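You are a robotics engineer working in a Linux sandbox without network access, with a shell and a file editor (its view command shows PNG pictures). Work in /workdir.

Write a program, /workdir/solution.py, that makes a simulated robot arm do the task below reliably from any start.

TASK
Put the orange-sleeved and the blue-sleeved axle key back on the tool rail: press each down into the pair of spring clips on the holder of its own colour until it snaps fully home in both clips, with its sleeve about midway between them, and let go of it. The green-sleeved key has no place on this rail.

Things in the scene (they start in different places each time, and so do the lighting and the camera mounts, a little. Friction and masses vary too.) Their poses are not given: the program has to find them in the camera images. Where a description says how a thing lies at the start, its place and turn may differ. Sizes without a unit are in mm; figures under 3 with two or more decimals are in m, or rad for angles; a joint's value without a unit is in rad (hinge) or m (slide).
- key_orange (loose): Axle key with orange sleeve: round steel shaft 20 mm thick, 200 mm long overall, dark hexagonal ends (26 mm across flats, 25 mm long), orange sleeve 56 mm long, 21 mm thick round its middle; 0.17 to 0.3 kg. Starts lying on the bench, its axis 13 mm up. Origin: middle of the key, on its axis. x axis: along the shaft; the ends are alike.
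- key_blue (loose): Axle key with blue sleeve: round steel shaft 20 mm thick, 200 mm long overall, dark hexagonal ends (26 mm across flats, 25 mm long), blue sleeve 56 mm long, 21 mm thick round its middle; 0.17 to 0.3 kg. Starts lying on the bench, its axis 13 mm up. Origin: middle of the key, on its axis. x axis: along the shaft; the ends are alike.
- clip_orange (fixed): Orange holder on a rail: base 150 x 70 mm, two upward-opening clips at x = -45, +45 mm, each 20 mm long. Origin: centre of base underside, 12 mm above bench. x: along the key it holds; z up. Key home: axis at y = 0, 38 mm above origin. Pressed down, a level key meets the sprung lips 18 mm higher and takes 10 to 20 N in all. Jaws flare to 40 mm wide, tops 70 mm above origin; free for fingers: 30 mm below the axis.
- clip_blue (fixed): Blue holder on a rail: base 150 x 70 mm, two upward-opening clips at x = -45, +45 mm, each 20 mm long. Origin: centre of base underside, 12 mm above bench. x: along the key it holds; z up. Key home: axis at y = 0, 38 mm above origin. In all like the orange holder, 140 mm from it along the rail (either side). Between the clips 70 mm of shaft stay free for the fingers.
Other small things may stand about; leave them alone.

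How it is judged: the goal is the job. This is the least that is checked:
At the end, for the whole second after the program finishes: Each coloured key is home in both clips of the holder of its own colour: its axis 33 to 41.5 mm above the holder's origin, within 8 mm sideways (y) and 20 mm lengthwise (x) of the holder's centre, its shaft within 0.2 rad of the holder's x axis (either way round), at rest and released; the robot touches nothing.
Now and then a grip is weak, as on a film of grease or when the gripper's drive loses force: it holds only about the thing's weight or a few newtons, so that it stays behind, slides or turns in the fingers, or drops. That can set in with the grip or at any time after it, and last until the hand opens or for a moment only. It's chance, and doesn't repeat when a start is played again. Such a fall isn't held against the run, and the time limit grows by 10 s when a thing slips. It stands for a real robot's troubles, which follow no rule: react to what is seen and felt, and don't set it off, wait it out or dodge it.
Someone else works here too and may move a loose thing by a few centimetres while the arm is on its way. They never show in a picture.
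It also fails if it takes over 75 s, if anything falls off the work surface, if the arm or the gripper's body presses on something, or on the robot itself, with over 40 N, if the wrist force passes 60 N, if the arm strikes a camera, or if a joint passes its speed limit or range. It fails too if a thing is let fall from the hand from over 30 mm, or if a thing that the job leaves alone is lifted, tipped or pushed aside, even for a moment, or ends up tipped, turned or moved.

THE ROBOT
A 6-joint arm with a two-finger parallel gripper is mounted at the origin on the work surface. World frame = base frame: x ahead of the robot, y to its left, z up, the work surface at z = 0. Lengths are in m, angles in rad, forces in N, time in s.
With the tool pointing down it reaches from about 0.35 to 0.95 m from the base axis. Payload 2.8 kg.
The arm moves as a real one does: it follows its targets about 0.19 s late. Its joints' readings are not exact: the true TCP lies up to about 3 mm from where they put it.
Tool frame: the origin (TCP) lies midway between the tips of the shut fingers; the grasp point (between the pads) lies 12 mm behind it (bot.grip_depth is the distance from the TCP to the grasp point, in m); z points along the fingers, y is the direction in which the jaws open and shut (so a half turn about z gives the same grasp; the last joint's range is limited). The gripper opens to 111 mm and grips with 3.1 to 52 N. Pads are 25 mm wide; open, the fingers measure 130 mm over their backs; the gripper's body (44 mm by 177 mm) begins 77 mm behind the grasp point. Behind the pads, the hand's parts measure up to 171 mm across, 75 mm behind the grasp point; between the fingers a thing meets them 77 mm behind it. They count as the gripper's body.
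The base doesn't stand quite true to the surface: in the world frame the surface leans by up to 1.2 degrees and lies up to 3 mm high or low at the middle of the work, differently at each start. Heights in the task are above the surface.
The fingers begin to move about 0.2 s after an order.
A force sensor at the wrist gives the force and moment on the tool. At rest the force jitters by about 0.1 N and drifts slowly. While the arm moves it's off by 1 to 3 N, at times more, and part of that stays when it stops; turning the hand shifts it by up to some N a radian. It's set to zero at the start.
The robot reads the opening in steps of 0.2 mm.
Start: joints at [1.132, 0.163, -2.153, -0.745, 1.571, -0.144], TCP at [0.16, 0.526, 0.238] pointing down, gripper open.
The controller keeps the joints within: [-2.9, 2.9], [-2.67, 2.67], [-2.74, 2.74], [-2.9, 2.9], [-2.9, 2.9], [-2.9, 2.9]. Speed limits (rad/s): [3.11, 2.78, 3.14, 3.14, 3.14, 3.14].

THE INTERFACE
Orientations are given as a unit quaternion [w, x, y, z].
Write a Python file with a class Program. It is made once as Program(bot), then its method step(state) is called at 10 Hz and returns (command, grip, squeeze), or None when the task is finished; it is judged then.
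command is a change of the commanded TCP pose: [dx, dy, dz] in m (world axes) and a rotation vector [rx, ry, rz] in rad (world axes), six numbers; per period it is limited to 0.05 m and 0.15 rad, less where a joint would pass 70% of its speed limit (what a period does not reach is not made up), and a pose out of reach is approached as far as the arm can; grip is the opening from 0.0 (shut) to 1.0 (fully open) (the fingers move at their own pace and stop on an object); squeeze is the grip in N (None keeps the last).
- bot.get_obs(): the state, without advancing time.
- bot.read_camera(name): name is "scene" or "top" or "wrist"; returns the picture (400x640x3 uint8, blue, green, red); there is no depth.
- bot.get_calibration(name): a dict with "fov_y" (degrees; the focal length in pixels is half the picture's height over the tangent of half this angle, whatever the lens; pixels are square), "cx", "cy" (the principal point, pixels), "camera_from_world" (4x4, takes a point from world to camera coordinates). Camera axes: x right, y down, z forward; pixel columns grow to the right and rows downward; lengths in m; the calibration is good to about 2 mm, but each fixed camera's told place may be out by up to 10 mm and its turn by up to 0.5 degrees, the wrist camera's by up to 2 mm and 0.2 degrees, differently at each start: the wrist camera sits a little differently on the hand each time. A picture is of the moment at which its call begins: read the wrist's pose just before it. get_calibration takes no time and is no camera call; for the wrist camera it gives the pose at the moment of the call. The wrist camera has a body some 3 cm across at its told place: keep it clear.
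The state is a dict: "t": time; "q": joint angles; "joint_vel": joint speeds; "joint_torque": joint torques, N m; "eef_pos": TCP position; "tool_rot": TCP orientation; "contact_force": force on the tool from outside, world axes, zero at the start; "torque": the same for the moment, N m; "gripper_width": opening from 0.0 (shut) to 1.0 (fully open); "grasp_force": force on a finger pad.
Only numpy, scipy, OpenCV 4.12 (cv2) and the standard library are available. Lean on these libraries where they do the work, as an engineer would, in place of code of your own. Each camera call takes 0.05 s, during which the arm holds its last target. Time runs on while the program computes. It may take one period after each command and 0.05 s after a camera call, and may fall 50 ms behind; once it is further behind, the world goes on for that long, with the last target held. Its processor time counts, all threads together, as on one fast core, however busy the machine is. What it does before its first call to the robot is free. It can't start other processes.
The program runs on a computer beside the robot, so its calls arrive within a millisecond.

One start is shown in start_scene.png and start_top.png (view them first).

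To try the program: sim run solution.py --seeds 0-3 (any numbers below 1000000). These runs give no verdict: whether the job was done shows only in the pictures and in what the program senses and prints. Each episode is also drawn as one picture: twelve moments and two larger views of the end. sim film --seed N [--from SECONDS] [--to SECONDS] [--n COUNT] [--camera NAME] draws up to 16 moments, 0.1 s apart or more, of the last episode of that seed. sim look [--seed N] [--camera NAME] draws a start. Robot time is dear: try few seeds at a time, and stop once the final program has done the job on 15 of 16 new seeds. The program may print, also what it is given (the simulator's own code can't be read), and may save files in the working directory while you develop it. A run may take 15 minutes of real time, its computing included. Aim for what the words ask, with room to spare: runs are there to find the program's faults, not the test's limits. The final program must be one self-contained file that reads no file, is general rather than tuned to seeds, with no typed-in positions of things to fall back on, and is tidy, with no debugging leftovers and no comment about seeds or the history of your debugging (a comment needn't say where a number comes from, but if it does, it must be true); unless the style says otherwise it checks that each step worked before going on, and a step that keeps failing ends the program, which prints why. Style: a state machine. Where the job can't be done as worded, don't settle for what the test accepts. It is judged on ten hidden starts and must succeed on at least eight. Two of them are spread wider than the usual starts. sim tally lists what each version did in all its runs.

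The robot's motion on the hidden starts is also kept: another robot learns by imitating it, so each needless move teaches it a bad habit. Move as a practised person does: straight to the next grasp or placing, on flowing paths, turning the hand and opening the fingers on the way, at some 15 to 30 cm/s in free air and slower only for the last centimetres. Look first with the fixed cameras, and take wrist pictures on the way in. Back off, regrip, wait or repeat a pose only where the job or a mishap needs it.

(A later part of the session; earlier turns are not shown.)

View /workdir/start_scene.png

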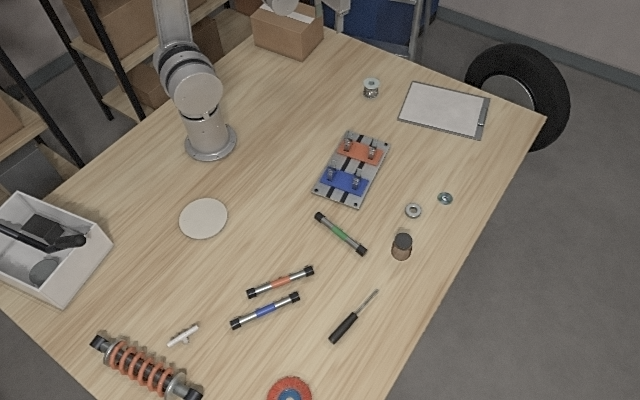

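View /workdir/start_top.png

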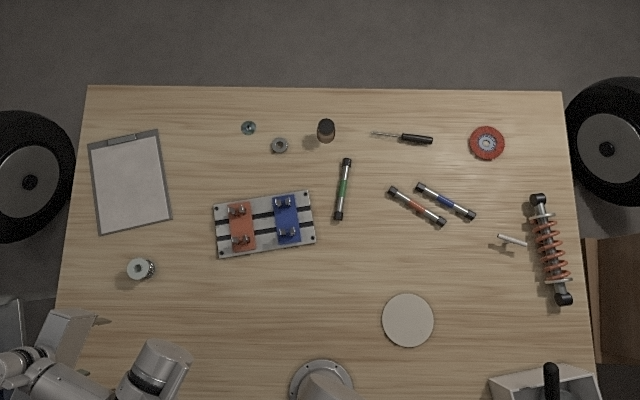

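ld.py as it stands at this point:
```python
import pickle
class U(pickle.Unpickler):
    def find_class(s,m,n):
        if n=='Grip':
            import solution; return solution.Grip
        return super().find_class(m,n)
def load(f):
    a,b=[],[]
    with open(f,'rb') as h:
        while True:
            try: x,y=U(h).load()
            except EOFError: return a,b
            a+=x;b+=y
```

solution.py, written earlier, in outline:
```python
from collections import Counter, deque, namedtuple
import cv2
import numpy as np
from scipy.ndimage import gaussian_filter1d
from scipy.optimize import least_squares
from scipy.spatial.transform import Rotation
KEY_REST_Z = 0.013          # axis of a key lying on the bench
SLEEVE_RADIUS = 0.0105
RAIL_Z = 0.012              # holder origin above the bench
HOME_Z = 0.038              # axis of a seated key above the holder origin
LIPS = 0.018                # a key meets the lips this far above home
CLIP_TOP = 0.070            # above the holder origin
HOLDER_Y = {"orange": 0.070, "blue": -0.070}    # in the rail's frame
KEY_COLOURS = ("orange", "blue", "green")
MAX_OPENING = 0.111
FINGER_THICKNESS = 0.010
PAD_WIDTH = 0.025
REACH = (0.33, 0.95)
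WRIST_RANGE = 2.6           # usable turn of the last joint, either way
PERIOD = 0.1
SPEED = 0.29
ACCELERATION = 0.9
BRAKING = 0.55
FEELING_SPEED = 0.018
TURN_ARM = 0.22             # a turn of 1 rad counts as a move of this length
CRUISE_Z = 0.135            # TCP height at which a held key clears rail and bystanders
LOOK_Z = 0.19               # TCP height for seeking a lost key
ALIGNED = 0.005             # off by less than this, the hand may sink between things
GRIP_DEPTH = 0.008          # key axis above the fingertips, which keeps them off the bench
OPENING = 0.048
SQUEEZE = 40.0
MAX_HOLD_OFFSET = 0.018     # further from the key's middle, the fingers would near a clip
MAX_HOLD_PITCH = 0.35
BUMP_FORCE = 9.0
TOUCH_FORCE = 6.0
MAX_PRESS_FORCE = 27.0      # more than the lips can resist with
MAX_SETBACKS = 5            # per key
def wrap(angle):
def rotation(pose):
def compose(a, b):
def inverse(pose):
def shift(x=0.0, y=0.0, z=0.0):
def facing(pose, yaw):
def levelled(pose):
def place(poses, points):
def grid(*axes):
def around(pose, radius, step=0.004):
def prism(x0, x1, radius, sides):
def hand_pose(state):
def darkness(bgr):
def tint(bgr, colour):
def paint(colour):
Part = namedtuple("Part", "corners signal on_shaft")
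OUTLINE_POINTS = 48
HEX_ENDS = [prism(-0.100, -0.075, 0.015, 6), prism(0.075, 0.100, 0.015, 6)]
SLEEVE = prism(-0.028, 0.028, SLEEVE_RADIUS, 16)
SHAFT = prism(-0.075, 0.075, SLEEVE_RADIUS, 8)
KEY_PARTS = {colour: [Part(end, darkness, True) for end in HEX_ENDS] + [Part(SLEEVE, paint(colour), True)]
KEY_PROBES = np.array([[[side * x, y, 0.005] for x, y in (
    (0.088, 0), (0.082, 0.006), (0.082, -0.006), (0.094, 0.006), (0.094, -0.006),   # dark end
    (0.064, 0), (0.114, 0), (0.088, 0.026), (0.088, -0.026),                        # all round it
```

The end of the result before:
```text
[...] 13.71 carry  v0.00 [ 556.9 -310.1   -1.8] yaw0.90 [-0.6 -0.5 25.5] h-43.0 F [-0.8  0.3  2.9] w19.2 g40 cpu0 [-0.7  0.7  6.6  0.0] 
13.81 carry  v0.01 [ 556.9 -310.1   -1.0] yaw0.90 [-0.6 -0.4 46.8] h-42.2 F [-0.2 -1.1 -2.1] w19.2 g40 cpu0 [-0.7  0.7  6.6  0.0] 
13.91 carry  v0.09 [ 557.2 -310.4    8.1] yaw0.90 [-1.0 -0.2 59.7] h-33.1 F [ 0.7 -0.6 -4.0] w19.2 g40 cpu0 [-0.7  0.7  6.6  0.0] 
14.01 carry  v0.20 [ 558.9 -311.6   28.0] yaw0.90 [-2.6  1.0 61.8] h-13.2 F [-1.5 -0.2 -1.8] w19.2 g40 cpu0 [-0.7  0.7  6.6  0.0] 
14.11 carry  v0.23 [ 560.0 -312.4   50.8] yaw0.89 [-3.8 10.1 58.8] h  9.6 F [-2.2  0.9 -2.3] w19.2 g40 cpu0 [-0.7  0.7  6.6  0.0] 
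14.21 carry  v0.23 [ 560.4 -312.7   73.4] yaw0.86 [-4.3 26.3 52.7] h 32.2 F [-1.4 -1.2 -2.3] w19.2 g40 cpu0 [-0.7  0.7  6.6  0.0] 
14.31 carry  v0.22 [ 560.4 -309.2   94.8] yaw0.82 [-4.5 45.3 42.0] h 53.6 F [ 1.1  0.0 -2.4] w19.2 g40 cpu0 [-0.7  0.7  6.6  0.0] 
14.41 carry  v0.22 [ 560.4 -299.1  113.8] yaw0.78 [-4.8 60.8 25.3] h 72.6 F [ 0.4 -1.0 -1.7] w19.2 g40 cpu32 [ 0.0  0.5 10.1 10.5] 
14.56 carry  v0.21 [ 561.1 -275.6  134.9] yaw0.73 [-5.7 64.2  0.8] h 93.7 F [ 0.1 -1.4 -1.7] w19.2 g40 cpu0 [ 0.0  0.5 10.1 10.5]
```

```bash
cd /workdir; cat > t6.py <<'E'
from ld import load
import glob
from solution import *
np.set_printoptions(precision=1,suppress=True,linewidth=200)
def draw(im,v,pose,parts,col):
    for p in parts:
        for q in v.outline(pose,p)[1]: cv2.circle(im,tuple((q*16*3+16).round().astype(int)),14,col,-1,cv2.LINE_AA,4)
ims=[]
for f in sorted(glob.glob('data/r_*')):
    log,pics=load(f); zs=[]
    for i,p in enumerate(pics[:-1]):
        if p['state']=='approach':
            v=View(p['img'],p['cal'],hand_pose(p['obs'])); v.hide(v.hand,hand_shapes(p['obs']['gripper_width']*.111))
            k=pics[i+1]['keys'][p['colour']]; r=v.fit(KEY_PARTS[p['colour']],k,variances(.005,.005,.005,.03,.015,.001)); zs.append(f"{r.pose[2]*1e3:.1f}({v.hand[2]*1e3:.0f})")
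            if f.endswith('49501.pkl') and 11.9<p['obs']['t']<12.4 or f.endswith('37568.pkl') and 5.8<p['obs']['t']<6.7:
                im=cv2.resize(p['img'],None,fx=3,fy=3,interpolation=cv2.INTER_CUBIC); draw(im,v,r.pose,KEY_PARTS['blue'],(0,255,0)); u=int(v.project(k[:3])[0]*3); ims.append(im[:1100,u-190:u+190])
        if p['state']=='carry' and zs and (pics[i+1]['state']!='carry' or (i>3 and pics[i-2]['state']=='carry')):
            g=[l for l in log if l['state']=='carry' and l['st']['t']<p['obs']['t'] and l['colour']==p['colour']]
            g0=[l for j,l in enumerate(log) if l['state']=='carry' and log[j-1]['state']=='grasp' and l['st']['t']<p['obs']['t']][-1]
            print(f[-9:],p['colour'],*zs,'| from hold',round((g0['st']['eef_pos'][2]+pics[i+1]['held'][2])*1e3,1)); zs=[]
cv2.imwrite('m.png',np.hstack(ims))
E
python3 t6.py
```

View /workdir/m.png

```text
05827.pkl blue 5.5(145) 6.6(126) 6.9(78) 9.3(28) | from hold 1.6
05827.pkl orange 14.8(135) 15.0(122) 14.5(77) 15.0(29) | from hold 15.5
49501.pkl blue 9.4(144) 8.2(120) 8.3(74) 8.9(30) | from hold 9.3
49501.pkl orange 5.8(141) 3.9(124) 4.5(87) 7.7(39) | from hold 9.5
84466.pkl blue 13.6(147) 13.0(128) 12.6(86) 12.9(40) | from hold 13.4
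84466.pkl orange 10.1(140) 11.4(128) 11.0(92) 11.4(44) | from hold 12.1
63795.pkl blue 5.3(145) 7.6(121) 8.9(76) 9.7(31) 8.4(128) 8.6(85) 10.0(36) | from hold 10.8
63795.pkl orange 8.0(141) 5.8(122) 5.7(73) 6.8(27) | from hold 7.2
41438.pkl blue 10.4(147) 11.0(128) 11.5(90) 11.4(42) | from hold 12.0
41438.pkl orange 8.2(142) 8.4(123) 10.0(81) 10.1(33) | from hold 10.6
37568.pkl orange 5.4(145) 5.1(124) 3.7(79) 5.7(32) 3.9(127) 4.3(85) 5.6(35) | from hold 8.2
37568.pkl blue 3.7(138) 3.0(117) 2.5(71) 3.2(26) | from hold 3.7
37568.pkl blue 24.6(135) 25.2(136) 24.4(133) 24.9(127) 24.6(104) 25.2(71) | from hold 25.7
77637.pkl orange 15.2(145) 15.3(126) 15.4(83) 15.9(38) | from hold 11.9
77637.pkl orange 15.4(131) 15.4(91) 16.1(42) | from hold 16.0
77637.pkl blue 11.3(140) 13.2(125) 12.6(79) 13.1(35) | from hold 13.1
42303.pkl blue 8.3(144) 11.3(120) 12.0(73) | from hold 13.4
42303.pkl blue 43.9(136) 33.2(136) 37.2(139) 18.8(135) 18.9(126) 20.7(104) 17.8(63) 11.9(133) 11.9(122) 12.4(76) 13.2(34) | from hold 13.4
42303.pkl orange 7.1(135) 5.5(128) 8.5(90) 9.5(41) | from hold 10.0
```

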